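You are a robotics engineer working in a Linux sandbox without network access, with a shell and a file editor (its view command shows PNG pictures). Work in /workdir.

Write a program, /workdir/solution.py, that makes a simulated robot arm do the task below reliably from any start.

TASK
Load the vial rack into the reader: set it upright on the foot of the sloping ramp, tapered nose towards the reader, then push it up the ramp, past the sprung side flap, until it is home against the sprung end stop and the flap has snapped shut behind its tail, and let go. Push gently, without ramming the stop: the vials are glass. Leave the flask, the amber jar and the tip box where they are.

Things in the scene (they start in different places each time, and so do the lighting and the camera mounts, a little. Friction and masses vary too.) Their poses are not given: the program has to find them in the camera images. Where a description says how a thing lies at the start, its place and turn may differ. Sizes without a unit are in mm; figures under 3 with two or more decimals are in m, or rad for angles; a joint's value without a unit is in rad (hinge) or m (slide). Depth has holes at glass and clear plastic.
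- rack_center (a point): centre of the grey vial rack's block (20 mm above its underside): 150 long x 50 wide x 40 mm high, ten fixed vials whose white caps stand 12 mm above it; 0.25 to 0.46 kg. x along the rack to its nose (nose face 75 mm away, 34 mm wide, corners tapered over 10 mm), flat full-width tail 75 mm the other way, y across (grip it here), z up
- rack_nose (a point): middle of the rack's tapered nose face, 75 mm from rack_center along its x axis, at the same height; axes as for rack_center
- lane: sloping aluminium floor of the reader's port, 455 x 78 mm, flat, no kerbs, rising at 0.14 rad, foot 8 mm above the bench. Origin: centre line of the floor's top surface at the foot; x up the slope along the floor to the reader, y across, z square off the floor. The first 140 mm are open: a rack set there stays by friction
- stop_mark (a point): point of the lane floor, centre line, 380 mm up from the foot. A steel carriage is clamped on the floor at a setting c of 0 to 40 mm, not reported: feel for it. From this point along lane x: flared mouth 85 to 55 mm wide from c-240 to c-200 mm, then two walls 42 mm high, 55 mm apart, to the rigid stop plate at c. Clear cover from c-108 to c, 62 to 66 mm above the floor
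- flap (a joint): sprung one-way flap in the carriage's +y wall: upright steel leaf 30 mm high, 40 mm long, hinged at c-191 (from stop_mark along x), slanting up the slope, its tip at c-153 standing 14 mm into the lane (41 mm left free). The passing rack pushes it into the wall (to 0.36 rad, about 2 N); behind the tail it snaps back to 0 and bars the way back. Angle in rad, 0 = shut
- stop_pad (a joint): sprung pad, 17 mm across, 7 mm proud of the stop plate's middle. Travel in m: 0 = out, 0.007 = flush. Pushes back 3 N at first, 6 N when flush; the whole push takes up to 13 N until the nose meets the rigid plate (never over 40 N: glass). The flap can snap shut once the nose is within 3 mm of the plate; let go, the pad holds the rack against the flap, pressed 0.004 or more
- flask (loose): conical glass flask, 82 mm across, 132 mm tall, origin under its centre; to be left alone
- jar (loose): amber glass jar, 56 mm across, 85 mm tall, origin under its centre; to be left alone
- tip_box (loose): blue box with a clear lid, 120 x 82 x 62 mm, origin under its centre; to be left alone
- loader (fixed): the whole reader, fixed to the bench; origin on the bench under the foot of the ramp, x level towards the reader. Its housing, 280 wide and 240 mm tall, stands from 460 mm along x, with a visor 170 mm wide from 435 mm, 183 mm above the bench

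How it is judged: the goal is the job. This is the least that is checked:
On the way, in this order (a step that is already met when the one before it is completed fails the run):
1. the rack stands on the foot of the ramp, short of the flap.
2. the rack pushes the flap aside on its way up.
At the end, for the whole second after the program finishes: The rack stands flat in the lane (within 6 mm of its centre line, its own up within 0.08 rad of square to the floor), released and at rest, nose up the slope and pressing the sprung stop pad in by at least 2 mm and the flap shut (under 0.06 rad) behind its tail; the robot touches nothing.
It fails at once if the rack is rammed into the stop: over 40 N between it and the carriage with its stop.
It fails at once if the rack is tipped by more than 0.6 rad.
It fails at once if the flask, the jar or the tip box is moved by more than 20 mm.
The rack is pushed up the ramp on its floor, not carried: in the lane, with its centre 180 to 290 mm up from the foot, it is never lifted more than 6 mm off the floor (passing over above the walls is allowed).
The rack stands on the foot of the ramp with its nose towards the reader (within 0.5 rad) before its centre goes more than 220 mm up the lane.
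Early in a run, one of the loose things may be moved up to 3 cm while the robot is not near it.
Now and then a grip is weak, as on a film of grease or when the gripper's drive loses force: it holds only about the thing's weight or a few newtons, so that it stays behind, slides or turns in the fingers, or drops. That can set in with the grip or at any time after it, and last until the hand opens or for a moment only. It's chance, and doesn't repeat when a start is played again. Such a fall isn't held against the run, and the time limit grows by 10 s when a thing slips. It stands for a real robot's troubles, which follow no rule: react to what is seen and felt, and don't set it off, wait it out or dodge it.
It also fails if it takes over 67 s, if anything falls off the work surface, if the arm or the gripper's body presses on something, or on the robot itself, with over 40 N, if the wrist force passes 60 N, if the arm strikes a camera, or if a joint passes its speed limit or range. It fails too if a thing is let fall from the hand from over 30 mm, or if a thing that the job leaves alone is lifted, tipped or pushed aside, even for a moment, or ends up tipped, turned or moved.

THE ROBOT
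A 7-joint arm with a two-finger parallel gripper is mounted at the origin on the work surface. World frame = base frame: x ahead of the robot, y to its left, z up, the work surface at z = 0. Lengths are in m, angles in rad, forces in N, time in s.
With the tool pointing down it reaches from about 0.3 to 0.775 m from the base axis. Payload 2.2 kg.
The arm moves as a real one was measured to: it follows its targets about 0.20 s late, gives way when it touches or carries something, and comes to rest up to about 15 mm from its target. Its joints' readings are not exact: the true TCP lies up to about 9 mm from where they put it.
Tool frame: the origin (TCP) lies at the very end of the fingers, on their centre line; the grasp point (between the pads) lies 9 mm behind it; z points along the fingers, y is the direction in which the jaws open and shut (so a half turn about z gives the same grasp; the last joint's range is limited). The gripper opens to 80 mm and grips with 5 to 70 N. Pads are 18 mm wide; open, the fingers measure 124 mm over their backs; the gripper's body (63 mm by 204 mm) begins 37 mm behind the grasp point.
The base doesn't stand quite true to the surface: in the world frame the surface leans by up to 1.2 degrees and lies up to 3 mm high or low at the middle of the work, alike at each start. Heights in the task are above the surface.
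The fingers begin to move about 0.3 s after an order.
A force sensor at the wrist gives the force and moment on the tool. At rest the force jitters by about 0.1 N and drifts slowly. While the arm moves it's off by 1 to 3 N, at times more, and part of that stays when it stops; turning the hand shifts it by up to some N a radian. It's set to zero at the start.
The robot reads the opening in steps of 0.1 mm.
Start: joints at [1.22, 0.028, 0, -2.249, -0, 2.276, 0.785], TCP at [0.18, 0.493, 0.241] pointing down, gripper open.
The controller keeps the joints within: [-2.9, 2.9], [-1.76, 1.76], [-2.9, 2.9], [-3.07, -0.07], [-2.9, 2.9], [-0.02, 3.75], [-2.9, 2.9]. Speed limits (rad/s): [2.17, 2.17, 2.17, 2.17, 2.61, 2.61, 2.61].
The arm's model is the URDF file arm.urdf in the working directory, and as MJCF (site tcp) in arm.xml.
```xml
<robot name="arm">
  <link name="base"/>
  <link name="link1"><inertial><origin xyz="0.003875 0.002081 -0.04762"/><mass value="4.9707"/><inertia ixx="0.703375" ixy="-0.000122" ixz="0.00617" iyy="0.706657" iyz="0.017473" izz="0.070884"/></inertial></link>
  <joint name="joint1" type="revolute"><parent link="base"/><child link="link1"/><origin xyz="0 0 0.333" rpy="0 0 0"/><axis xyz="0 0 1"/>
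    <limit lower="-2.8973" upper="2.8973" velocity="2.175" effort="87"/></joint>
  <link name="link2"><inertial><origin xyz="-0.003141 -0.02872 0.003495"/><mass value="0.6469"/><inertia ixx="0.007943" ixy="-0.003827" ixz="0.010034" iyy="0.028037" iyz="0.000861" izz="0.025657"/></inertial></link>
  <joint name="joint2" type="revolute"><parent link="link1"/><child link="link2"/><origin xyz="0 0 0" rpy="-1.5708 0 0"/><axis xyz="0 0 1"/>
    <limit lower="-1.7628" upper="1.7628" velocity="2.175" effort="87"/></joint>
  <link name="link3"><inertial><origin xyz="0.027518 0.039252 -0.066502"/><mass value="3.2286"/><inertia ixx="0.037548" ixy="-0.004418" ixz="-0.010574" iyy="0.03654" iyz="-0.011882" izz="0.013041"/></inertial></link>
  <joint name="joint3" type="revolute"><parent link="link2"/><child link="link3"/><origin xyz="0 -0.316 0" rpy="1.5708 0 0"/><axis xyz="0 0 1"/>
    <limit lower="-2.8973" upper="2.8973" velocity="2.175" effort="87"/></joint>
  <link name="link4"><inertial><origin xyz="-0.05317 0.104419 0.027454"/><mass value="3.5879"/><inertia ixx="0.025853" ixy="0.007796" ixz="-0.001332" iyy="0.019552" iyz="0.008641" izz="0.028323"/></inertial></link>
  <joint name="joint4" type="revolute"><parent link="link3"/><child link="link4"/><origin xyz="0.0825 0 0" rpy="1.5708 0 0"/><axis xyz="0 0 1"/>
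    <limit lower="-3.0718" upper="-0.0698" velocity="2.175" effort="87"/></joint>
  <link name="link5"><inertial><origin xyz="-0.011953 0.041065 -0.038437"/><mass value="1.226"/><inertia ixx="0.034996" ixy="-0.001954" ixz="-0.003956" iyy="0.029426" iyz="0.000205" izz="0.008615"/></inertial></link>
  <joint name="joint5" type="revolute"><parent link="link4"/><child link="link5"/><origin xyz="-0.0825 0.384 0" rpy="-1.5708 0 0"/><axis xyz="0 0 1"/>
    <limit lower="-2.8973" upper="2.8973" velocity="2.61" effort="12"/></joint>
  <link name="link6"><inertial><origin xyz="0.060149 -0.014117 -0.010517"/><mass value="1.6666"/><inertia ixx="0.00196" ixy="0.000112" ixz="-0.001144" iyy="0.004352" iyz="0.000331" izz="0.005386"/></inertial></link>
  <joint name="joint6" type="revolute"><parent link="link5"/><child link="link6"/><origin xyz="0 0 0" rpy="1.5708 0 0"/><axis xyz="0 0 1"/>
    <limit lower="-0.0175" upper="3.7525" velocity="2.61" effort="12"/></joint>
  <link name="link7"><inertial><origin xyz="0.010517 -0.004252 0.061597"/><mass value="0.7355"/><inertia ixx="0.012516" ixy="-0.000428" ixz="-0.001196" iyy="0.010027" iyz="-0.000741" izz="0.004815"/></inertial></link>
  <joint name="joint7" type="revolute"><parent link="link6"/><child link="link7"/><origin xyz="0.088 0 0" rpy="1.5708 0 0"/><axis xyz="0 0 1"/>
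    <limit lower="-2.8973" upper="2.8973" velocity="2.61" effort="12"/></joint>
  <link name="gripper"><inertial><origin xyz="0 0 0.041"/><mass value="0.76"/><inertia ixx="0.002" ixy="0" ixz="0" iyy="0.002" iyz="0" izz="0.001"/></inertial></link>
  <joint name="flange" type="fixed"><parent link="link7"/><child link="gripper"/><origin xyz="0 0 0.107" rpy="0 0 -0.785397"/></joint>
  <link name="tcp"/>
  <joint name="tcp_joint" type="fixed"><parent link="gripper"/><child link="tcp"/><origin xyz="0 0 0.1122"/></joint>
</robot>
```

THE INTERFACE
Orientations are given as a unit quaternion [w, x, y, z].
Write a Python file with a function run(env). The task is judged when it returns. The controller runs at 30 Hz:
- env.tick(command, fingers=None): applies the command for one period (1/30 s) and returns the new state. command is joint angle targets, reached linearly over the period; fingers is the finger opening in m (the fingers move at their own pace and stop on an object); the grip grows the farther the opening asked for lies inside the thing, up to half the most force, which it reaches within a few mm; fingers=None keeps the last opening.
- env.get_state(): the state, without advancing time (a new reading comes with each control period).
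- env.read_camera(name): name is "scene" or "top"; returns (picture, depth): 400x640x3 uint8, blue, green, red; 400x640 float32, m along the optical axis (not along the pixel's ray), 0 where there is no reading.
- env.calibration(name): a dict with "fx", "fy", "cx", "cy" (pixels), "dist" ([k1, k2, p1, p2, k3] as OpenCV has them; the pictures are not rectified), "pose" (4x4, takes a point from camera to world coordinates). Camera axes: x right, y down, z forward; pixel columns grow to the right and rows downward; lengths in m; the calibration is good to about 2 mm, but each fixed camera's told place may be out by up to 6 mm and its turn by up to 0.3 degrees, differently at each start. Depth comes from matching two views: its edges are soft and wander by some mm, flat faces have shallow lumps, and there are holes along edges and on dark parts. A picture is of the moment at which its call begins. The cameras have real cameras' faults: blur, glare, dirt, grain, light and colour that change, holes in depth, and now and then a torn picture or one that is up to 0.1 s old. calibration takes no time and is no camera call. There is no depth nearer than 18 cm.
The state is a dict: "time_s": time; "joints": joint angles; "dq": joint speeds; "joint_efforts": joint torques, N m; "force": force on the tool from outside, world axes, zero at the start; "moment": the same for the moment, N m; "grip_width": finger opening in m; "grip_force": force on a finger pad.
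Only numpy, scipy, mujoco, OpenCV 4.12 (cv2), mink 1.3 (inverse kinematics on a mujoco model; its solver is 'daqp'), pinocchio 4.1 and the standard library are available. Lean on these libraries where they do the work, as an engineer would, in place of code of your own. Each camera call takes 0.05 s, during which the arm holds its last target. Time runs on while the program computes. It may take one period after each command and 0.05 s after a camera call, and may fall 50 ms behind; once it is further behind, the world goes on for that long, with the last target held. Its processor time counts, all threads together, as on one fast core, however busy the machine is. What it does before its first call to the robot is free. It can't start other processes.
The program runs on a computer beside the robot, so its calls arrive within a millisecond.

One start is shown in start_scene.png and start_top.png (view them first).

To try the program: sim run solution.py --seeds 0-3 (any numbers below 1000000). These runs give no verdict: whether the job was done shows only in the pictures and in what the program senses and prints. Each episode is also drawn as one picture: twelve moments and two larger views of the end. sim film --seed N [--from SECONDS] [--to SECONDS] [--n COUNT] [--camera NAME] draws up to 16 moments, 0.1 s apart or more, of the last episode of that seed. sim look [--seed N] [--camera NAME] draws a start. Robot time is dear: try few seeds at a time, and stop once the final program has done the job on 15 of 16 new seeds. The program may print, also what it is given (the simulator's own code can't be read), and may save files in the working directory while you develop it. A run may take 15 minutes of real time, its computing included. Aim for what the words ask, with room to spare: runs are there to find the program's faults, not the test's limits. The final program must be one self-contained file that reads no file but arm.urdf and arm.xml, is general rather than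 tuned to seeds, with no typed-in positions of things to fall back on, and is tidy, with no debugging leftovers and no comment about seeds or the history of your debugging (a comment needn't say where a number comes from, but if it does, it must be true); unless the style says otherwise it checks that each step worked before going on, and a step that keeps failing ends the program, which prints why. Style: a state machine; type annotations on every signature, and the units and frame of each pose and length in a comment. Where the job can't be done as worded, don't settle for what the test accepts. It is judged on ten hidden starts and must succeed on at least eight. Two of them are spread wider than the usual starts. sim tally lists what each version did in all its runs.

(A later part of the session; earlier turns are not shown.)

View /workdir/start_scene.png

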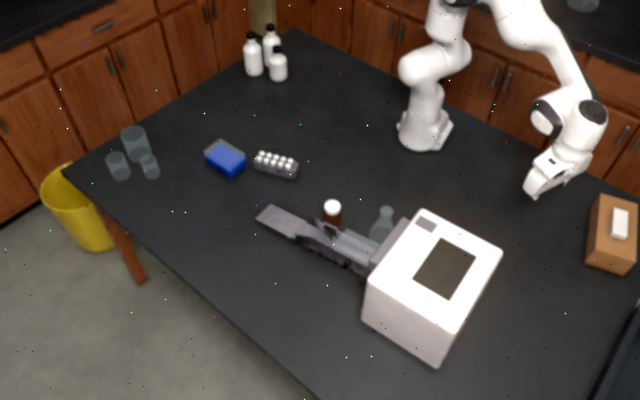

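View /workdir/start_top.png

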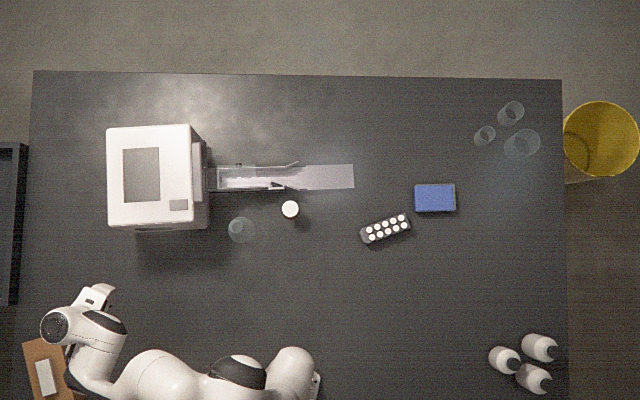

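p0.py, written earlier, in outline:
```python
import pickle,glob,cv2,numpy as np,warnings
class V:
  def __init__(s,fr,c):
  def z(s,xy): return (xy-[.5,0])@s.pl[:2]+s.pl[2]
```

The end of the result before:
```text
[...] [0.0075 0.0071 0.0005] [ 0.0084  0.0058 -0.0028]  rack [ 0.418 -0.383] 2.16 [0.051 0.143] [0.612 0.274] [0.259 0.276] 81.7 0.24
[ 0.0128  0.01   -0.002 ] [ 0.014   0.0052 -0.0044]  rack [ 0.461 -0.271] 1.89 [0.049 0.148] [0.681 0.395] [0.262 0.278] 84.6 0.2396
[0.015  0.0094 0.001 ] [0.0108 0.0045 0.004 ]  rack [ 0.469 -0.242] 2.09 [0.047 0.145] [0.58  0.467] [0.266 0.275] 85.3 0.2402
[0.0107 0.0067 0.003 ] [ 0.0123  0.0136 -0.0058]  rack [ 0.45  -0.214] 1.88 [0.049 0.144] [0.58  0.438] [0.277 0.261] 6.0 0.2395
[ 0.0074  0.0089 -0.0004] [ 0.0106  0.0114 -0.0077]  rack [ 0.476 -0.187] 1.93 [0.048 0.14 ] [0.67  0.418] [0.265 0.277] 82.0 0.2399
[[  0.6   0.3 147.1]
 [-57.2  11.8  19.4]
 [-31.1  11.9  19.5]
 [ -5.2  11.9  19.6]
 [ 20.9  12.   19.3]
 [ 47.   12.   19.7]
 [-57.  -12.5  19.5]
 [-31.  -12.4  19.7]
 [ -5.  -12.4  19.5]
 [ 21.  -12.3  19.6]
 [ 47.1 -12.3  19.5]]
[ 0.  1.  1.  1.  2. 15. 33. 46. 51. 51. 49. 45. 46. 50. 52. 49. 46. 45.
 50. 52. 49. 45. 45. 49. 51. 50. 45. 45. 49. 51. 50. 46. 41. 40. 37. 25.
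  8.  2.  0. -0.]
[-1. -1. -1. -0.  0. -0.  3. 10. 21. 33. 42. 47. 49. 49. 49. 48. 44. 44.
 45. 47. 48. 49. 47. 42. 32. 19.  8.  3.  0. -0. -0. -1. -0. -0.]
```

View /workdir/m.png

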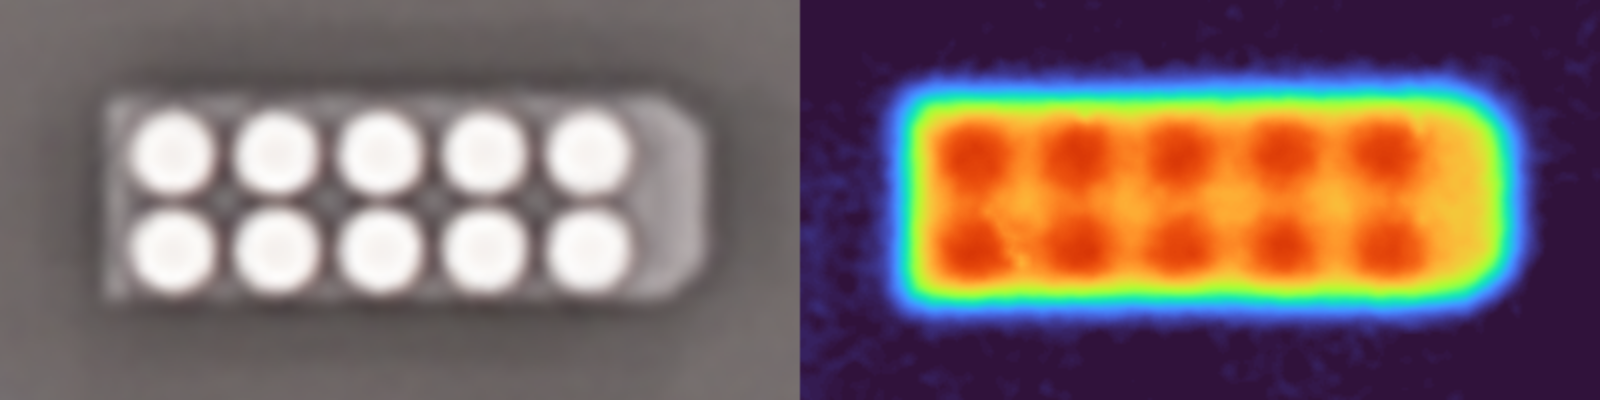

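```bash
cd /workdir; python -c "
import mujoco;print(mujoco.__version__);print(mujoco.mj_multiRay.__doc__)"
cat > p1.py <<'E'
from p0 import *
import mujoco,time
from scipy.spatial.transform import Rotation as Rot
acc=[];acch=[];S=[]
for f in fs:
  d=pickle.load(open(f,'rb'));v=V(d['top'],d['top_cal']);w=V(d['scene'],d['scene_cal'])
  m=(abs(v.h-.24)<.015).astype(np.uint8);m=cv2.morphologyEx(m,cv2.MORPH_OPEN,np.ones((5,5)));n,l,st,_=cv2.connectedComponentsWithStats(m);i=1+st[1:,4].argmax()
  r=cv2.minAreaRect(v.P[l==i][:,:2].astype(np.float32));a=np.radians((r[2]-45)%90+45);ax=np.array([np.cos(a),np.sin(a)]);ay=np.array([-ax[1],ax[0]])
  o=np.array(r[0])-ax*.595
  X,Y=np.meshgrid(np.arange(-50,500,.5)/1e3,np.arange(100,-100,-.5)/1e3);xy=o+X[...,None]*ax+Y[...,None]*ay
  uv=v.proj(np.dstack([xy,v.z(xy)+.008+np.clip(X,0,1)*.141+np.where(X>.14,.042,0)]));acc.append(cv2.remap(v.im,uv,None,cv2.INTER_CUBIC))
  H=cv2.remap(np.nan_to_num(v.h,nan=-1).astype(np.float32),uv,None,cv2.INTER_NEAREST)-(.008+np.clip(X,0,1)*.141)
  acch.append(cv2.applyColorMap(np.clip((H+.02)/.1*255,0,255).astype(np.uint8),cv2.COLORMAP_TURBO))
  if len(acc)==4:break
cv2.imwrite('m.png',np.hstack([np.vstack(acc),np.vstack(acch)]))
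E
python p1.py
```

View /workdir/m.png

```text
3.10.0
mj_multiRay(m: mujoco._structs.MjModel, d: mujoco._structs.MjData, pnt: typing.Annotated[numpy.typing.NDArray[numpy.float64], "[3, 1]"], vec: typing.Annotated[numpy.typing.NDArray[numpy.float64], "[m, 1]"], geomgroup: typing.Annotated[numpy.typing.NDArray[numpy.uint8], "[6, 1]"] | None, flg_static: bool, bodyexclude: typing.SupportsInt | typing.SupportsIndex, geomid: typing.Annotated[numpy.typing.NDArray[numpy.int32], "[m, 1]", "flags.writeable"], dist: typing.Annotated[numpy.typing.NDArray[numpy.float64], "[m, 1]", "flags.writeable"], normal: typing.Annotated[numpy.typing.NDArray[numpy.float64], "[m, 1]", "flags.writeable"] | None, nray: typing.SupportsInt | typing.SupportsIndex, cutoff: typing.SupportsFloat | typing.SupportsIndex) -> None

Intersect multiple rays emanating from a single point, compute normals if given. Similar semantics to mj_ray, but vec, normal and dist are arrays. Geoms further than cutoff are ignored.
```

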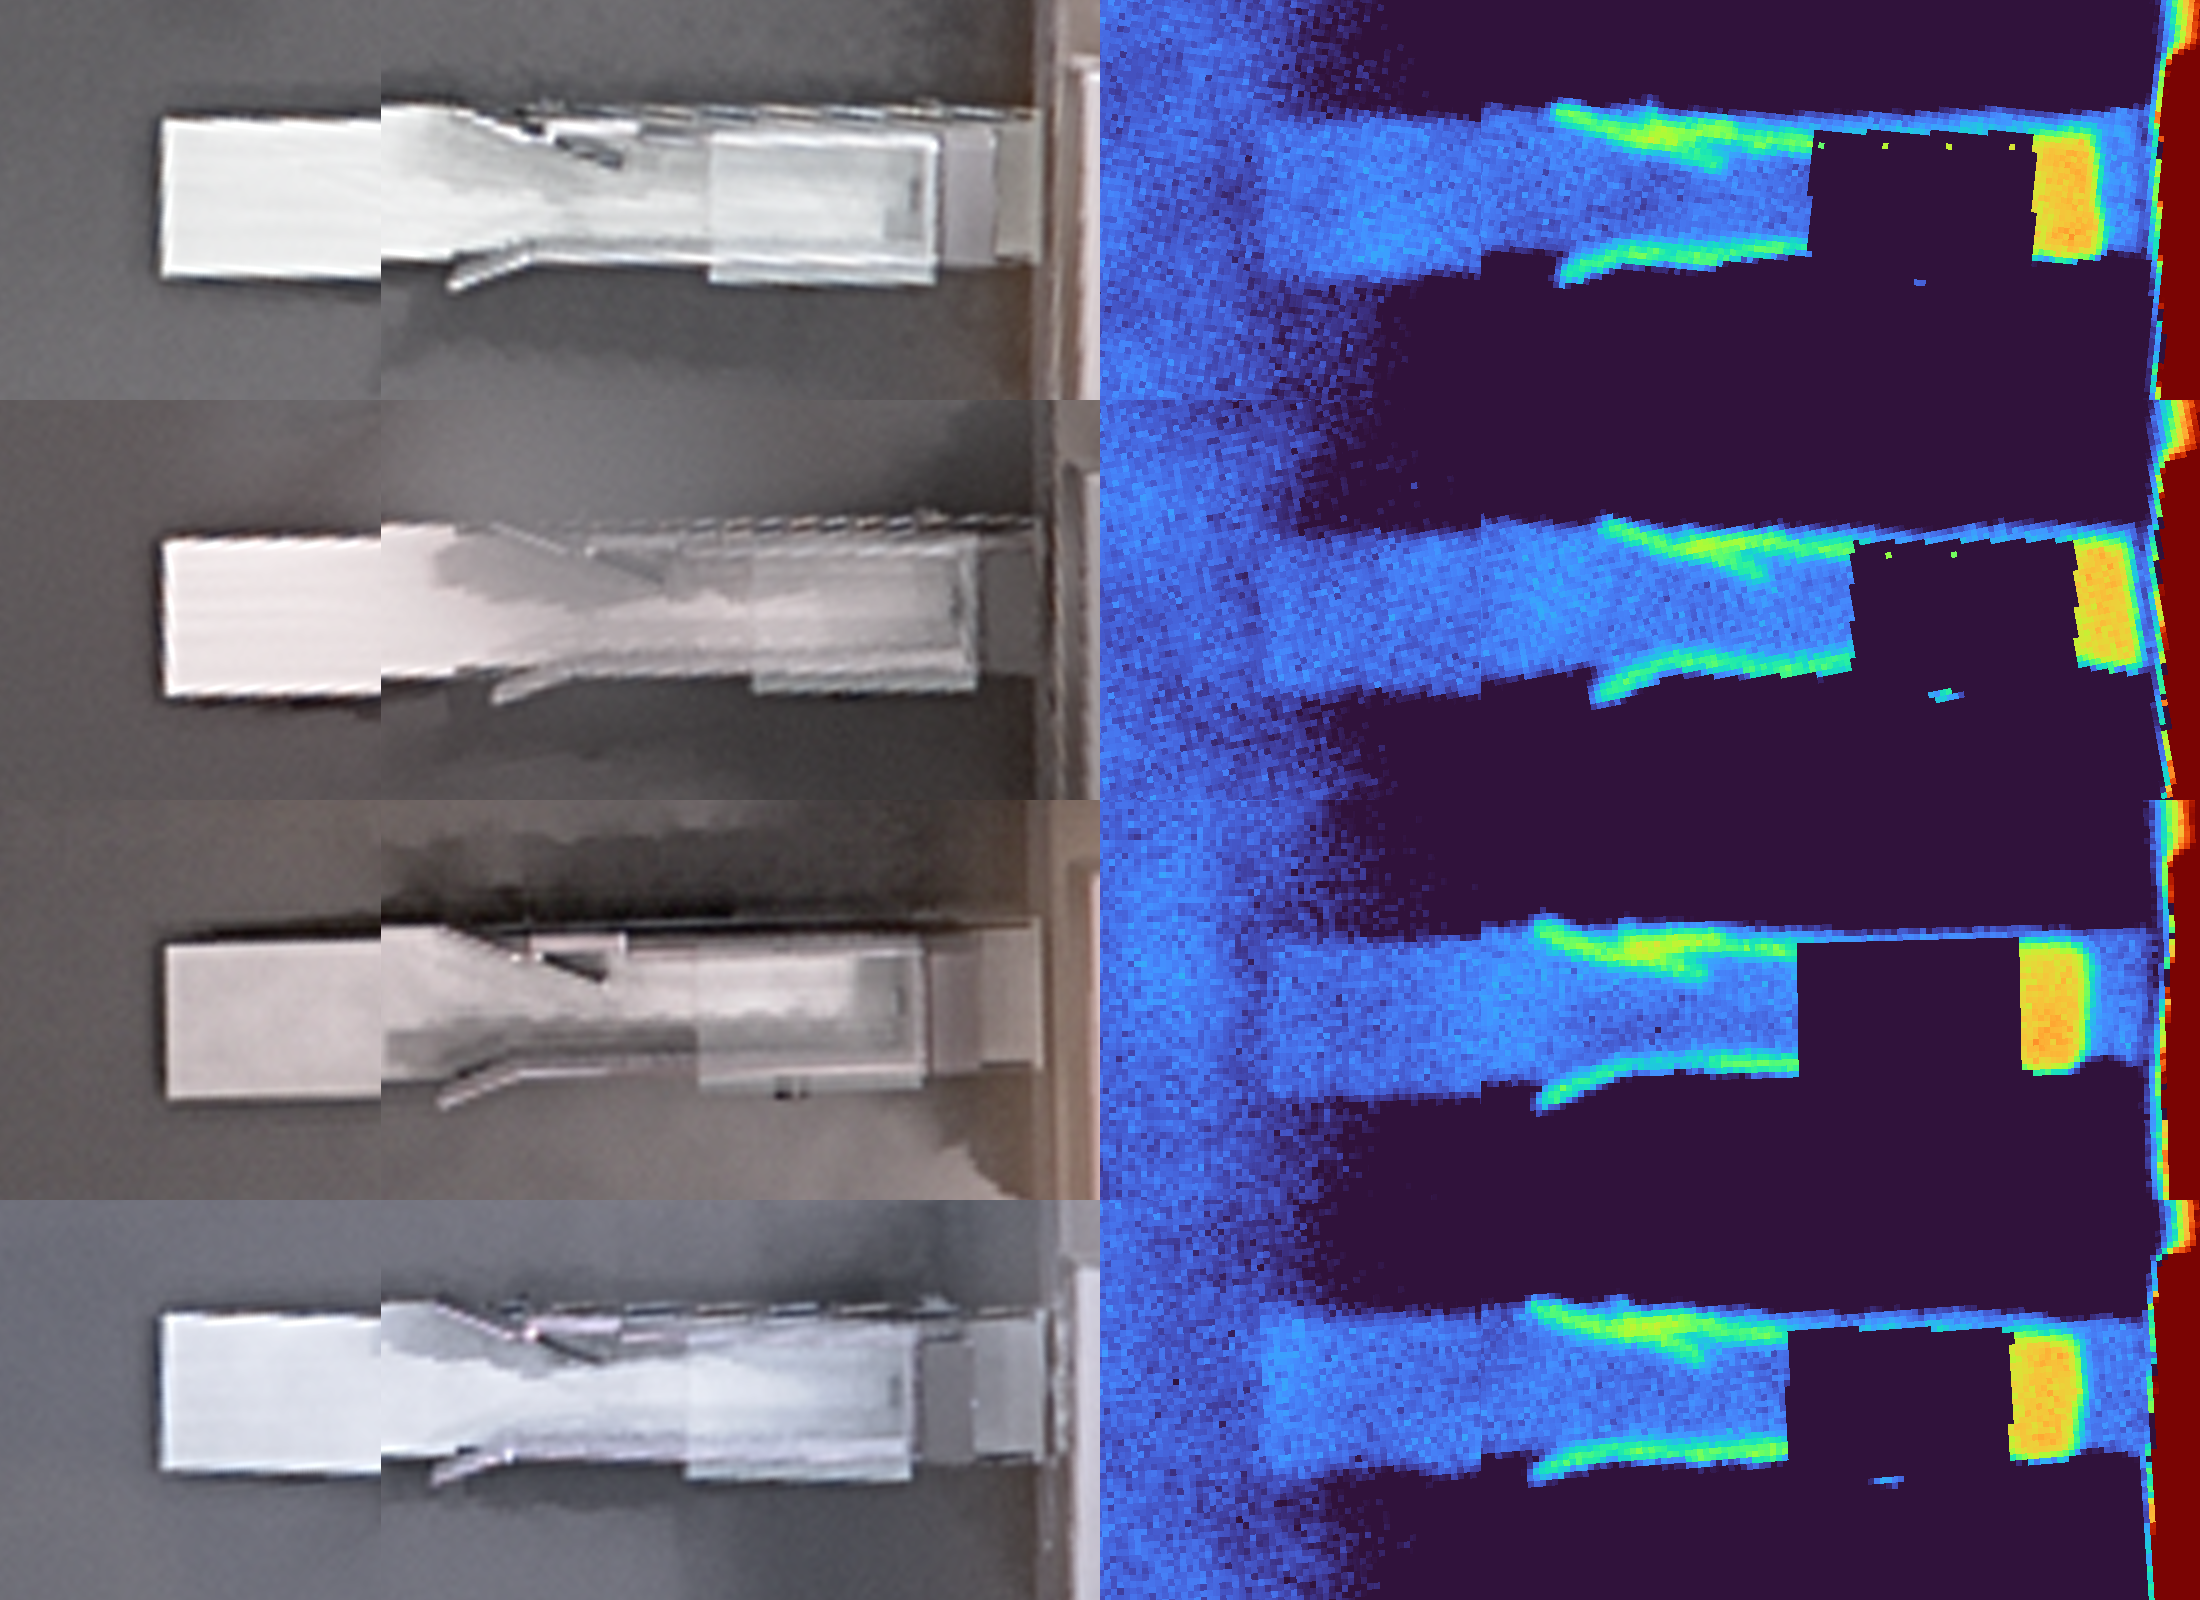

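```bash
cd /workdir; cat > p2.py <<'E'
from p0 import *
im=np.zeros((1500,1800,3),np.uint8)
for f in fs[:1]:
  d=pickle.load(open(f,'rb'));v=V(d['top'],d['top_cal']);w=V(d['scene'],d['scene_cal'])
  m=(abs(v.h-.24)<.015).astype(np.uint8);m=cv2.morphologyEx(m,cv2.MORPH_OPEN,np.ones((5,5)));n,l,st,_=cv2.connectedComponentsWithStats(m);i=1+st[1:,4].argmax()
  r=cv2.minAreaRect(v.P[l==i][:,:2].astype(np.float32));a=np.radians((r[2]-45)%90+45);ax=np.array([np.cos(a),np.sin(a)]);ay=np.array([-ax[1],ax[0]])
  o=np.array(r[0])-ax*.595
  for q,col in((v,(0,255,0)),(w,(0,100,255))):
    X=(q.P[...,:2]-o)@ax;Y=(q.P[...,:2]-o)@ay
    k=(abs(Y)<.06)&(X>-.05)&(X<.8)&(q.h>-.02)&(q.h<.3)
    for x,z in zip(X[k],q.h[k]): cv2.circle(im,(int(x*2000+100),int(600-z*2000)),1,col,-1)
    k=(abs(Y)<.2)&(X>-.05)&(X<.8)&(q.h>.012)&(q.h<.3)
    for x,z in zip(X[k],Y[k]): cv2.circle(im,(int(x*2000+100),int(1100-z*2000)),1,col,-1)
for x in range(100,1800,200):cv2.line(im,(x,0),(x,1500),(90,90,90))
cv2.imwrite('m.png',im)
E
python p2.py
```

View /workdir/m.png

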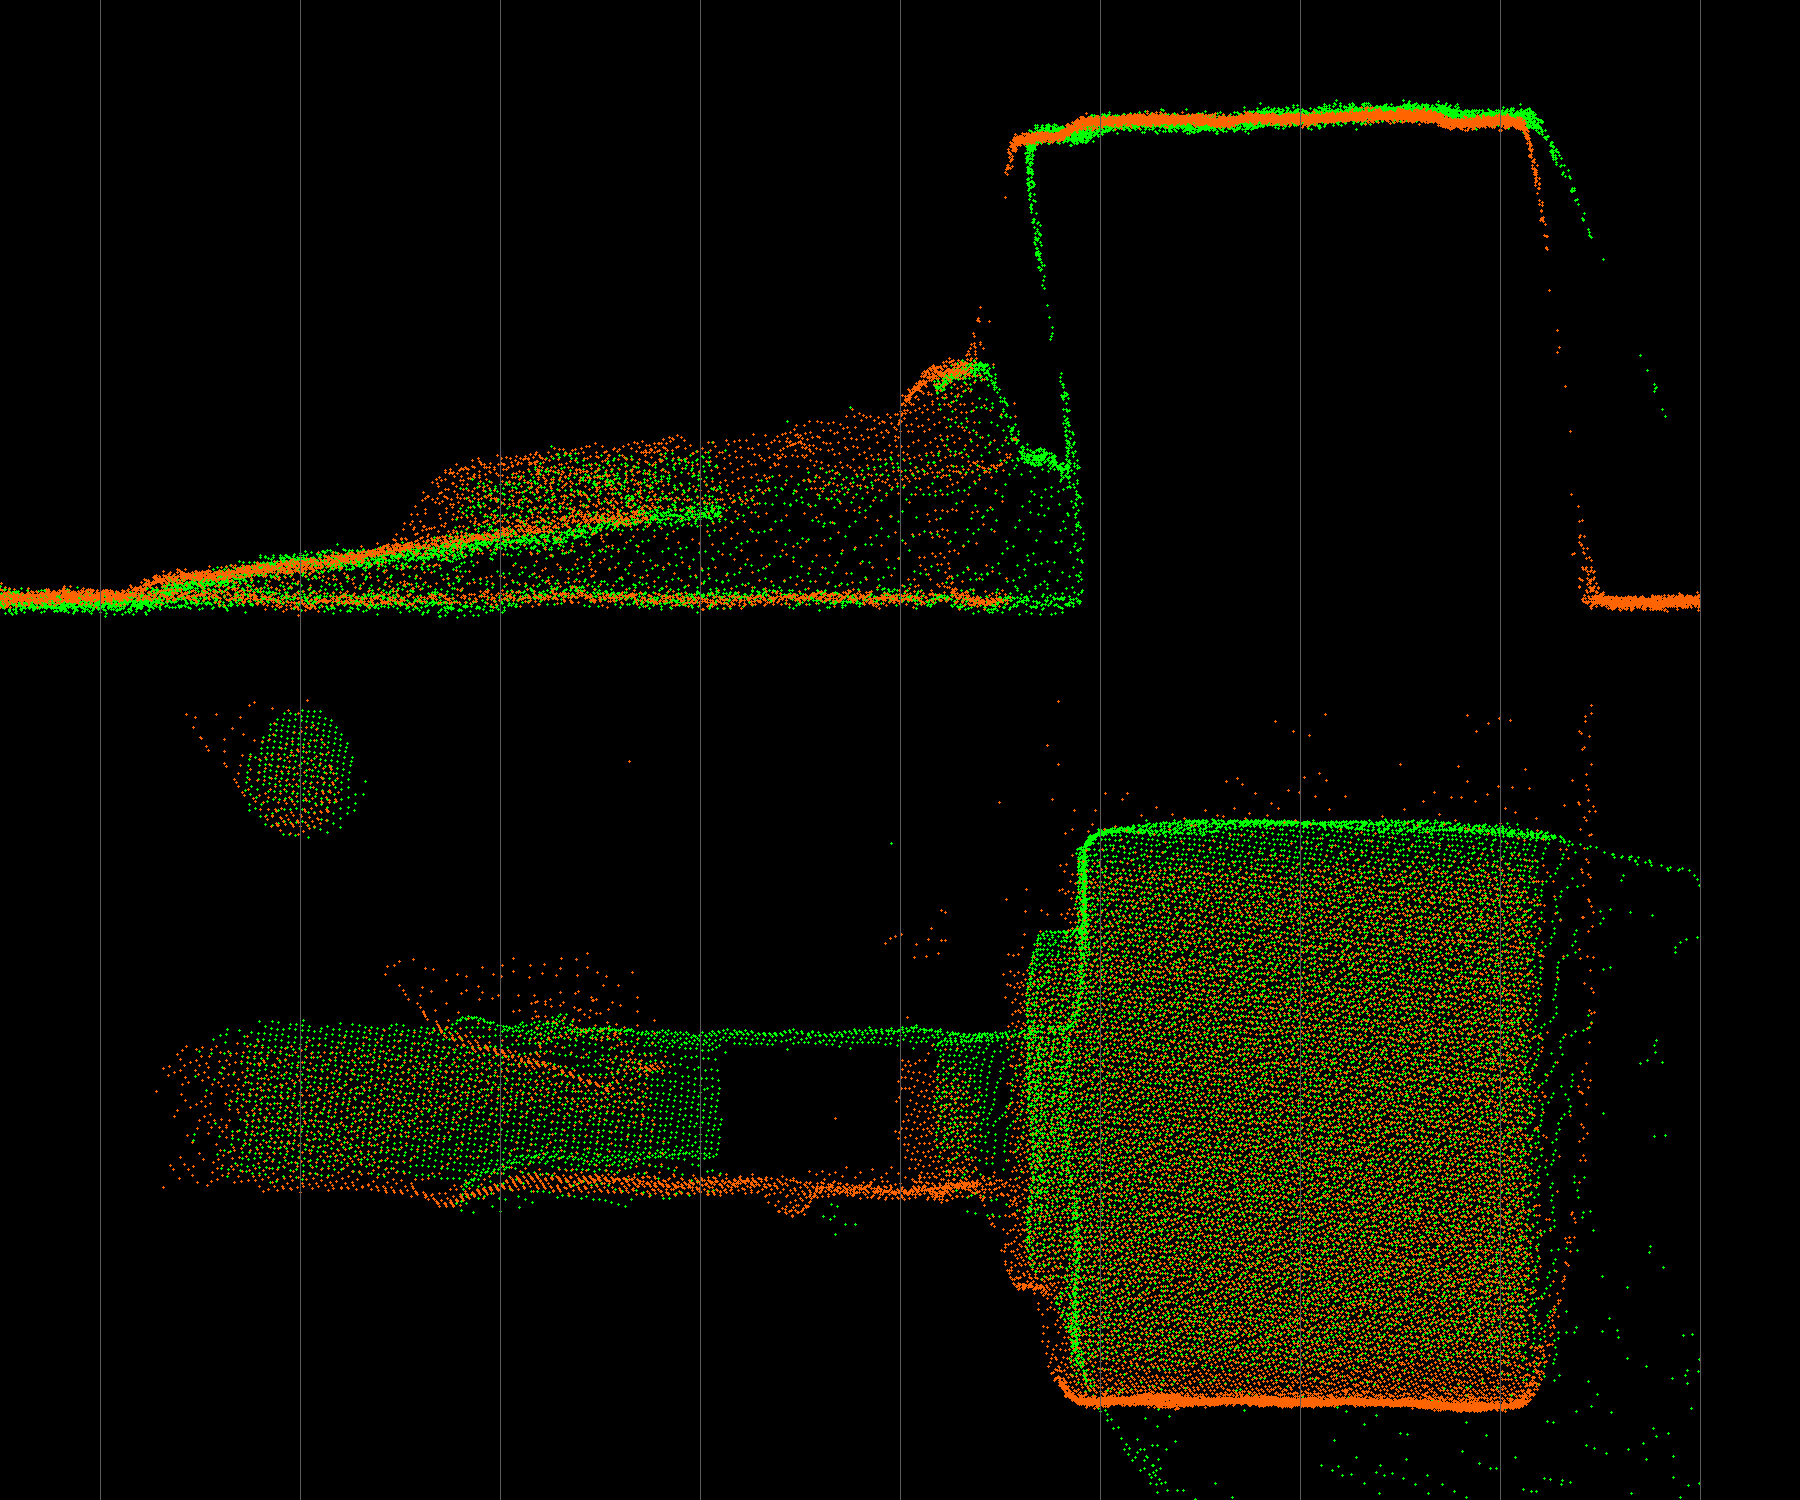

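```bash
cd /workdir; cat > vis.py <<'E'
from __future__ import annotations
import math
from dataclasses import dataclass
from typing import Any, Callable
import cv2, mujoco, numpy as np
from scipy.spatial.transform import Rotation
Array=np.ndarray
SLOPE=.14
def pose(xyz=(0,0,0), yaw=0., pitch=0., roll=0.):
    T=np.eye(4);T[:3,:3]=Rotation.from_euler("ZYX",[yaw,pitch,roll]).as_matrix();T[:3,3]=xyz;return T
def apply(T,p): return p@T[:3,:3].T+T[:3,3]
inv=np.linalg.inv
LANE=pose((0,0,.008),pitch=-SLOPE)
def box(x,y,z,extra=""):
    lo,hi=np.array([x,y,z]).T/1e3
    return '<geom type="box" pos="%f %f %f" size="%f %f %f" %s/>'%(*(lo+hi)/2,*abs(hi-lo)/2,extra)
def wall(a,b,t,z):
    a,b=np.array(a)/1e3,np.array(b)/1e3
    return '<geom type="box" pos="%f %f %f" size="%f %f %f" euler="0 0 %f"/>'%(*(a+b)/2,(z[0]+z[1])/2e3,np.linalg.norm(b-a)/2,t/2e3,(z[1]-z[0])/2e3,math.atan2(*(b-a)[::-1]))
class Shape:
    def __init__(s,xml):
        s.m=mujoco.MjModel.from_xml_string(f'<mujoco><compiler angle="radian"/><worldbody>{xml}</worldbody></mujoco>');s.d=mujoco.MjData(s.m);mujoco.mj_kinematics(s.m,s.d)
    def cast(s,T,o,rays):
        Ti=inv(T);v=np.ascontiguousarray(rays.reshape(-1,3)@Ti[:3,:3].T);n=len(v);g=np.empty(n,np.int32);d=np.empty(n)
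        mujoco.mj_multiRay(s.m,s.d,apply(Ti,o),v.ravel(),None,True,-1,g,d,None,n,10.)
        return np.where(g>=0,d,np.inf).reshape(rays.shape[:2])
RAMP=Shape(f'<frame pos="0 0 .008" euler="0 {-SLOPE} 0">'+box((0,455),(-39,39),(-8,0))+box((0,455),(-30,30),(-70,0))+'</frame>'+box((460,700),(-140,140),(0,240))+box((435,460),(-85,85),(183,232)))
CARR=Shape(''.join(wall((140,45*s),(180,30*s),5,(0,42))+box((180,380),(27.5*s,32.5*s),(0,42)) for s in(1,-1))+box((380,410),(-33,33),(0,58))+box((187,235),(30,40),(0,40)))
FLAP=Shape(wall((189,28.5),(227,14.5),3,(2,32)))
COVER=Shape(box((272,380),(-35,35),(62,66)))
RACK=Shape(box((-75,65),(-25,25),(0,40))+box((65,70),(-23,23),(0,40))+box((70,75),(-19,19),(0,40))+''.join(f'<geom type="cylinder" size=".01 .006" pos="{-.058+.026*i} {y} .046"/>' for i in range(5) for y in(-.012,.012)))
class View:
    def __init__(s,fr,c,bench=None):
        s.c=c;s.K=np.array([[c['fx'],0,c['cx']],[0,c['fy'],c['cy']],[0,0,1]])
        u,v=np.meshgrid(np.arange(640.),np.arange(400.))
        n=cv2.undistortPoints(np.stack([u,v],-1).reshape(-1,1,2),s.K,c['dist']).reshape(400,640,2)
        z=np.array([x[1] for x in fr]);z[z==0]=np.nan;s.d=np.nanmedian(z,0);s.d[np.isnan(z).mean(0)>.5]=np.nan
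        s.im=np.median([x[0] for x in fr],0).astype(np.uint8)
        r=np.dstack([n,np.ones((400,640))])
        P=apply(c['pose'],r*s.d[...,None]).reshape(-1,3);P=P[(P[:,0]>.2)&(P[:,0]<.8)&(abs(P[:,1])<.6)&(abs(P[:,2])<.04)]
        A=np.c_[P[:,:2],np.ones(len(P))];k=np.ones(len(P),bool)
        for t in (.015,.008,.006,.006):
            pl=np.linalg.lstsq(A[k],P[k,2],rcond=None)[0];k=abs(A@pl-P[:,2])<t
        s.bench=pose((0,0,pl[2]),pitch=-pl[0],roll=pl[1])
        s.T=inv(s.bench)@c['pose'];s.o=s.T[:3,3];s.rays=r@s.T[:3,:3].T;s.P=s.o+s.rays*s.d[...,None];s.h=s.P[...,2]
    def proj(s,P):
        return cv2.projectPoints(apply(inv(s.T),P.reshape(-1,3)),np.zeros(3),np.zeros(3),s.K,s.c['dist'])[0].reshape(P.shape[:-1]+(2,)).astype(np.float32)
    def roi(s,T,lo,hi):
        c=np.array([[x,y,z] for x in(lo[0],hi[0]) for y in(lo[1],hi[1]) for z in(lo[2],hi[2])]);uv=s.proj(apply(T,c))
        m=np.zeros((400,640),np.uint8);cv2.fillConvexPoly(m,cv2.convexHull(uv.round().astype(np.int32)),1)
        x,y,w,h=cv2.boundingRect(m);sl=np.s_[y:y+h,x:x+w];return sl,m[sl]>0
SIG=1.3
def fit(resid,x0,steps,scale=.005,n=8):
    x=np.array(x0,float);steps=np.array(steps)
    for _ in range(n):
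        r=resid(x);J=np.stack([(resid(x+e)-resid(x-e))/2 for e in np.diag(steps)],1)
        w=1/(1+(r/scale)**2+(np.abs(J).max(1)/(3*scale))**2)
        dx=-np.linalg.solve(J.T@(J*w[:,None])+1e-7*np.eye(len(x)),J.T@(w*r));x+=np.clip(dx,-4,4)*steps
        if abs(dx).max()<.1:break
    r=resid(x);return x,np.mean(np.log1p((r/scale)**2)),_
def loader_depth(v,sl,x):
    T=pose((x[0],x[1],0),x[2]);C=T@LANE@pose((x[3],0,0));r=v.rays[sl]
    d=np.minimum.reduce([-v.o[2]/r[...,2],RAMP.cast(T,v.o,r),CARR.cast(C,v.o,r),FLAP.cast(C,v.o,r)])
    return d,COVER.cast(C,v.o,r)<d
def blur(a): return cv2.GaussianBlur(a.astype(np.float32),(0,0),SIG)
def fit_loader(v,x0):
    sl,m=v.roi(pose((x0[0],x0[1],0),x0[2])@LANE,(-.02,-.06,-.01),(.42,.06,.06));ok=m&np.isfinite(v.d[sl]);hole=blur(np.isnan(v.d[sl]))
    def res(x):
        d,c=loader_depth(v,sl,x);return np.r_[(blur(d)-v.d[sl])[ok]-x[4],.02*(blur(c)-hole)[m]]
    return fit(res,x0,[.002,.002,.008,.002,.001])+(sl,)
def guess_loader(v):
    m=(abs(v.h-.24)<.015).astype(np.uint8);m=cv2.morphologyEx(m,cv2.MORPH_OPEN,np.ones((5,5)));n,l,st,_=cv2.connectedComponentsWithStats(m);i=1+st[1:,4].argmax()
    r=cv2.minAreaRect(v.P[l==i][:,:2].astype(np.float32));a=np.radians((r[2]-45)%90+45);ax=np.array([np.cos(a),np.sin(a)])
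    return [*(np.array(r[0])-ax*.565),a,.02,0]
def fit_rack(v,x0):
    sl,m=v.roi(pose((x0[0],x0[1],0),x0[2]),(-.095,-.045,0),(.095,.045,.055));ok=m&np.isfinite(v.d[sl]);r=v.rays[sl];bg=-v.o[2]/r[...,2]
    def res(x): return (blur(np.minimum(bg,RACK.cast(pose((x[0],x[1],0),x[2]),v.o,r)))-v.d[sl])[ok]-x[3]
    return fit(res,x0,[.002,.002,.03,.001])
def guess_rack(v):
    m=((v.h>.025)&(v.h<.065)).astype(np.uint8);m=cv2.morphologyEx(m,cv2.MORPH_OPEN,np.ones((5,5)))
    n,l=cv2.connectedComponents(m)
    for i in range(1,n):
        p=v.P[l==i][:,:2]
        if len(p)<400:continue
        c=p.mean(0);e,U=np.linalg.eigh(np.cov(p.T));sz=np.sqrt(12*e)
        if abs(sz[1]-.15)<.02 and abs(sz[0]-.05)<.012:
            a=U[:,1]*np.sign(U[1,1]);return [*c,math.atan2(a[1],a[0]),0]
if __name__=='__main__':
    import pickle,glob,time,warnings;warnings.simplefilter('ignore');np.set_printoptions(precision=4,suppress=True,linewidth=200)
    ims=[]
    for f in sorted(glob.glob('data/g_*.pkl')):
        d=pickle.load(open(f,'rb'));v=View(d['top'],d['top_cal']);w=View(d['scene'],d['scene_cal'])
        t=time.process_time();g=guess_loader(v);a=fit_loader(v,g);b=fit_loader(w,a[0]);t=time.process_time()-t
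        Ta,Tb=[pose((*q[0][:2],0),q[0][2]) for q in(a,b)]
        r=guess_rack(v);r1=fit_rack(v,r);r2=fit_rack(v,np.add(r,[0,0,np.pi,0]));r3=fit_rack(w,r1[0]);r4=fit_rack(w,r2[0])
        print(a[0],(b[0]-a[0])*1e3,f'{a[1]:.2f} {b[1]:.2f} it{a[2]},{b[2]} t{t:.2f} | {r1[1]:.3f} {r2[1]:.3f} {r3[1]:.3f} {r4[1]:.3f}',((r3[0]-r1[0])*1e3).round(1))
        row=[]
        for q,z in((v,a),(w,b)):
            e=blur(loader_depth(q,z[3],z[0])[0])-q.d[z[3]];I=cv2.applyColorMap(np.clip(np.nan_to_num(e)/.02*127+127,0,255).astype(np.uint8),cv2.COLORMAP_TURBO);c=np.zeros((130,190,3),np.uint8);I=I[:130,:190];c[:I.shape[0],:I.shape[1]]=I;row.append(c)
        ims.append(np.hstack(row))
    cv2.imwrite('m.png',cv2.resize(np.vstack([np.hstack(ims[i:i+2]) for i in range(0,8,2)]),None,fx=2.5,fy=2.5))
E
OMP_NUM_THREADS=1 python vis.py
```

View /workdir/m.png

```text
[ 0.6482 -0.07    1.7108  0.0072 -0.0007] [  7.7054 -13.7979  -9.6964   6.309    0.0447] 0.23 0.34 it7,7 t0.78 | 0.312 0.460 0.393 0.472 [11.7 -3.5 33.6 -0.5]
[ 0.5906 -0.1957  1.4186  0.0338 -0.0011] [ 2.5958  3.6317 10.7307 -1.9085  0.8051] 0.21 0.28 it7,6 t0.68 | 0.299 0.468 0.405 0.479 [  1.6   3.2 -24.6  -1.2]
[ 0.6271 -0.1003  1.5809 -0.0002 -0.0002] [ 8.0421  0.1077 18.958   4.4018 -0.2311] 0.25 0.32 it7,5 t0.61 | 0.332 0.439 0.351 0.443 [ 6.1  3.2 33.4  3.4]
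[ 0.6235 -0.2333  1.505   0.0053 -0.0008] [ 3.4994 -4.9169 12.4744 -2.9721  0.3083] 0.24 0.32 it7,7 t0.71 | 0.273 0.417 0.356 0.442 [  3.4  -4.5 -22.9   0.1]
[ 0.5996 -0.1508  1.4453  0.0237 -0.0006] [-6.5103  2.7942  5.9585  1.2086  0.0863] 0.20 0.26 it5,6 t0.69 | 0.284 0.435 0.393 0.478 [-9.2  0.7 -5.5 -0.1]
[ 0.636  -0.2551  1.4408  0.0299 -0.0003] [-3.2232  3.3017  2.7049 -9.5619  0.5443] 0.22 0.30 it7,5 t0.67 | 0.383 0.518 0.325 0.495 [-2.5 -4.3  3.8 -1.7]
[ 0.6431 -0.2422  1.5329  0.0381 -0.0004] [ 6.2689  0.8853 10.821  -0.1769  0.384 ] 0.21 0.29 it7,6 t0.56 | 0.390 0.549 0.335 0.469 [  4.7   1.3 -27.9   1.5]
[ 0.5834 -0.1816  1.6591  0.0354 -0.0008] [ 8.9646 -0.3175  5.2681  0.261   0.8886] 0.19 0.36 it7,4 t0.42 | 0.382 0.510 0.459 0.450 [ 11.1   0.6 -20.6   0. ]
[ 0.6573 -0.0974  1.6433  0.0299 -0.0001] [-5.2346  4.7233  9.4901 -1.0496 -0.9151] 0.22 0.28 it6,6 t0.58 | 0.318 0.434 0.321 0.435 [ -6.9   2.  -29.7   0.1]
[ 0.5864 -0.1075  1.4868  0.0148 -0.    ] [-6.5926  6.8178  1.1458 -1.6916  0.4416] 0.26 0.30 it7,7 t0.68 | 0.312 0.445 0.358 0.541 [ -8.8   5.1 -39.8  -0.9]
[ 0.6084 -0.2938  1.4694  0.0207 -0.    ] [ 6.1299  2.6158 -0.3467 -3.4895 -0.5823] 0.23 0.30 it5,7 t0.54 | 0.299 0.418 0.540 0.548 [  7.5   2.9 -31.3   0.1]
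[ 0.5332 -0.2867  1.426   0.0111 -0.0001] [ 9.3121 -4.8839 13.9739 -5.8002 -0.0801] 0.22 0.32 it7,7 t0.63 | 0.373 0.493 0.454 0.630 [ 6.6 -8.3 31.2  0.4]
[ 0.6295 -0.1664  1.4699  0.0162 -0.0001] [ 2.1881 -7.6896  7.6821  0.0181 -0.2939] 0.22 0.29 it6,7 t0.76 | 0.262 0.409 0.390 0.555 [ 2.3 -6.8 46.1 -2. ]
[ 0.5416 -0.1021  1.4956  0.0138 -0.0003] [-8.0766  0.0361  6.9071 -8.2247 -0.6816] 0.25 0.34 it7,7 t0.64 | 0.296 0.425 0.457 0.591 [-11.   -8.3  17.6  -0.4]
[ 0.6482 -0.1247  1.6837  0.028  -0.0005] [-3.0851  2.4807 -5.6247 -1.717   0.1118] 0.21 0.30 it7,4 t0.48 | 0.353 0.527 0.352 0.503 [ 1.3  2.3  7.4 -1.5]
[ 0.5964 -0.1357  1.4303  0.0195 -0.0001] [-2.7188 -3.0731 10.7884  5.6018 -0.144 ] 0.21 0.32 it7,7 t0.69 | 0.295 0.350 0.369 0.516 [ -2.2   3.4 -37.6  -0.6]
```

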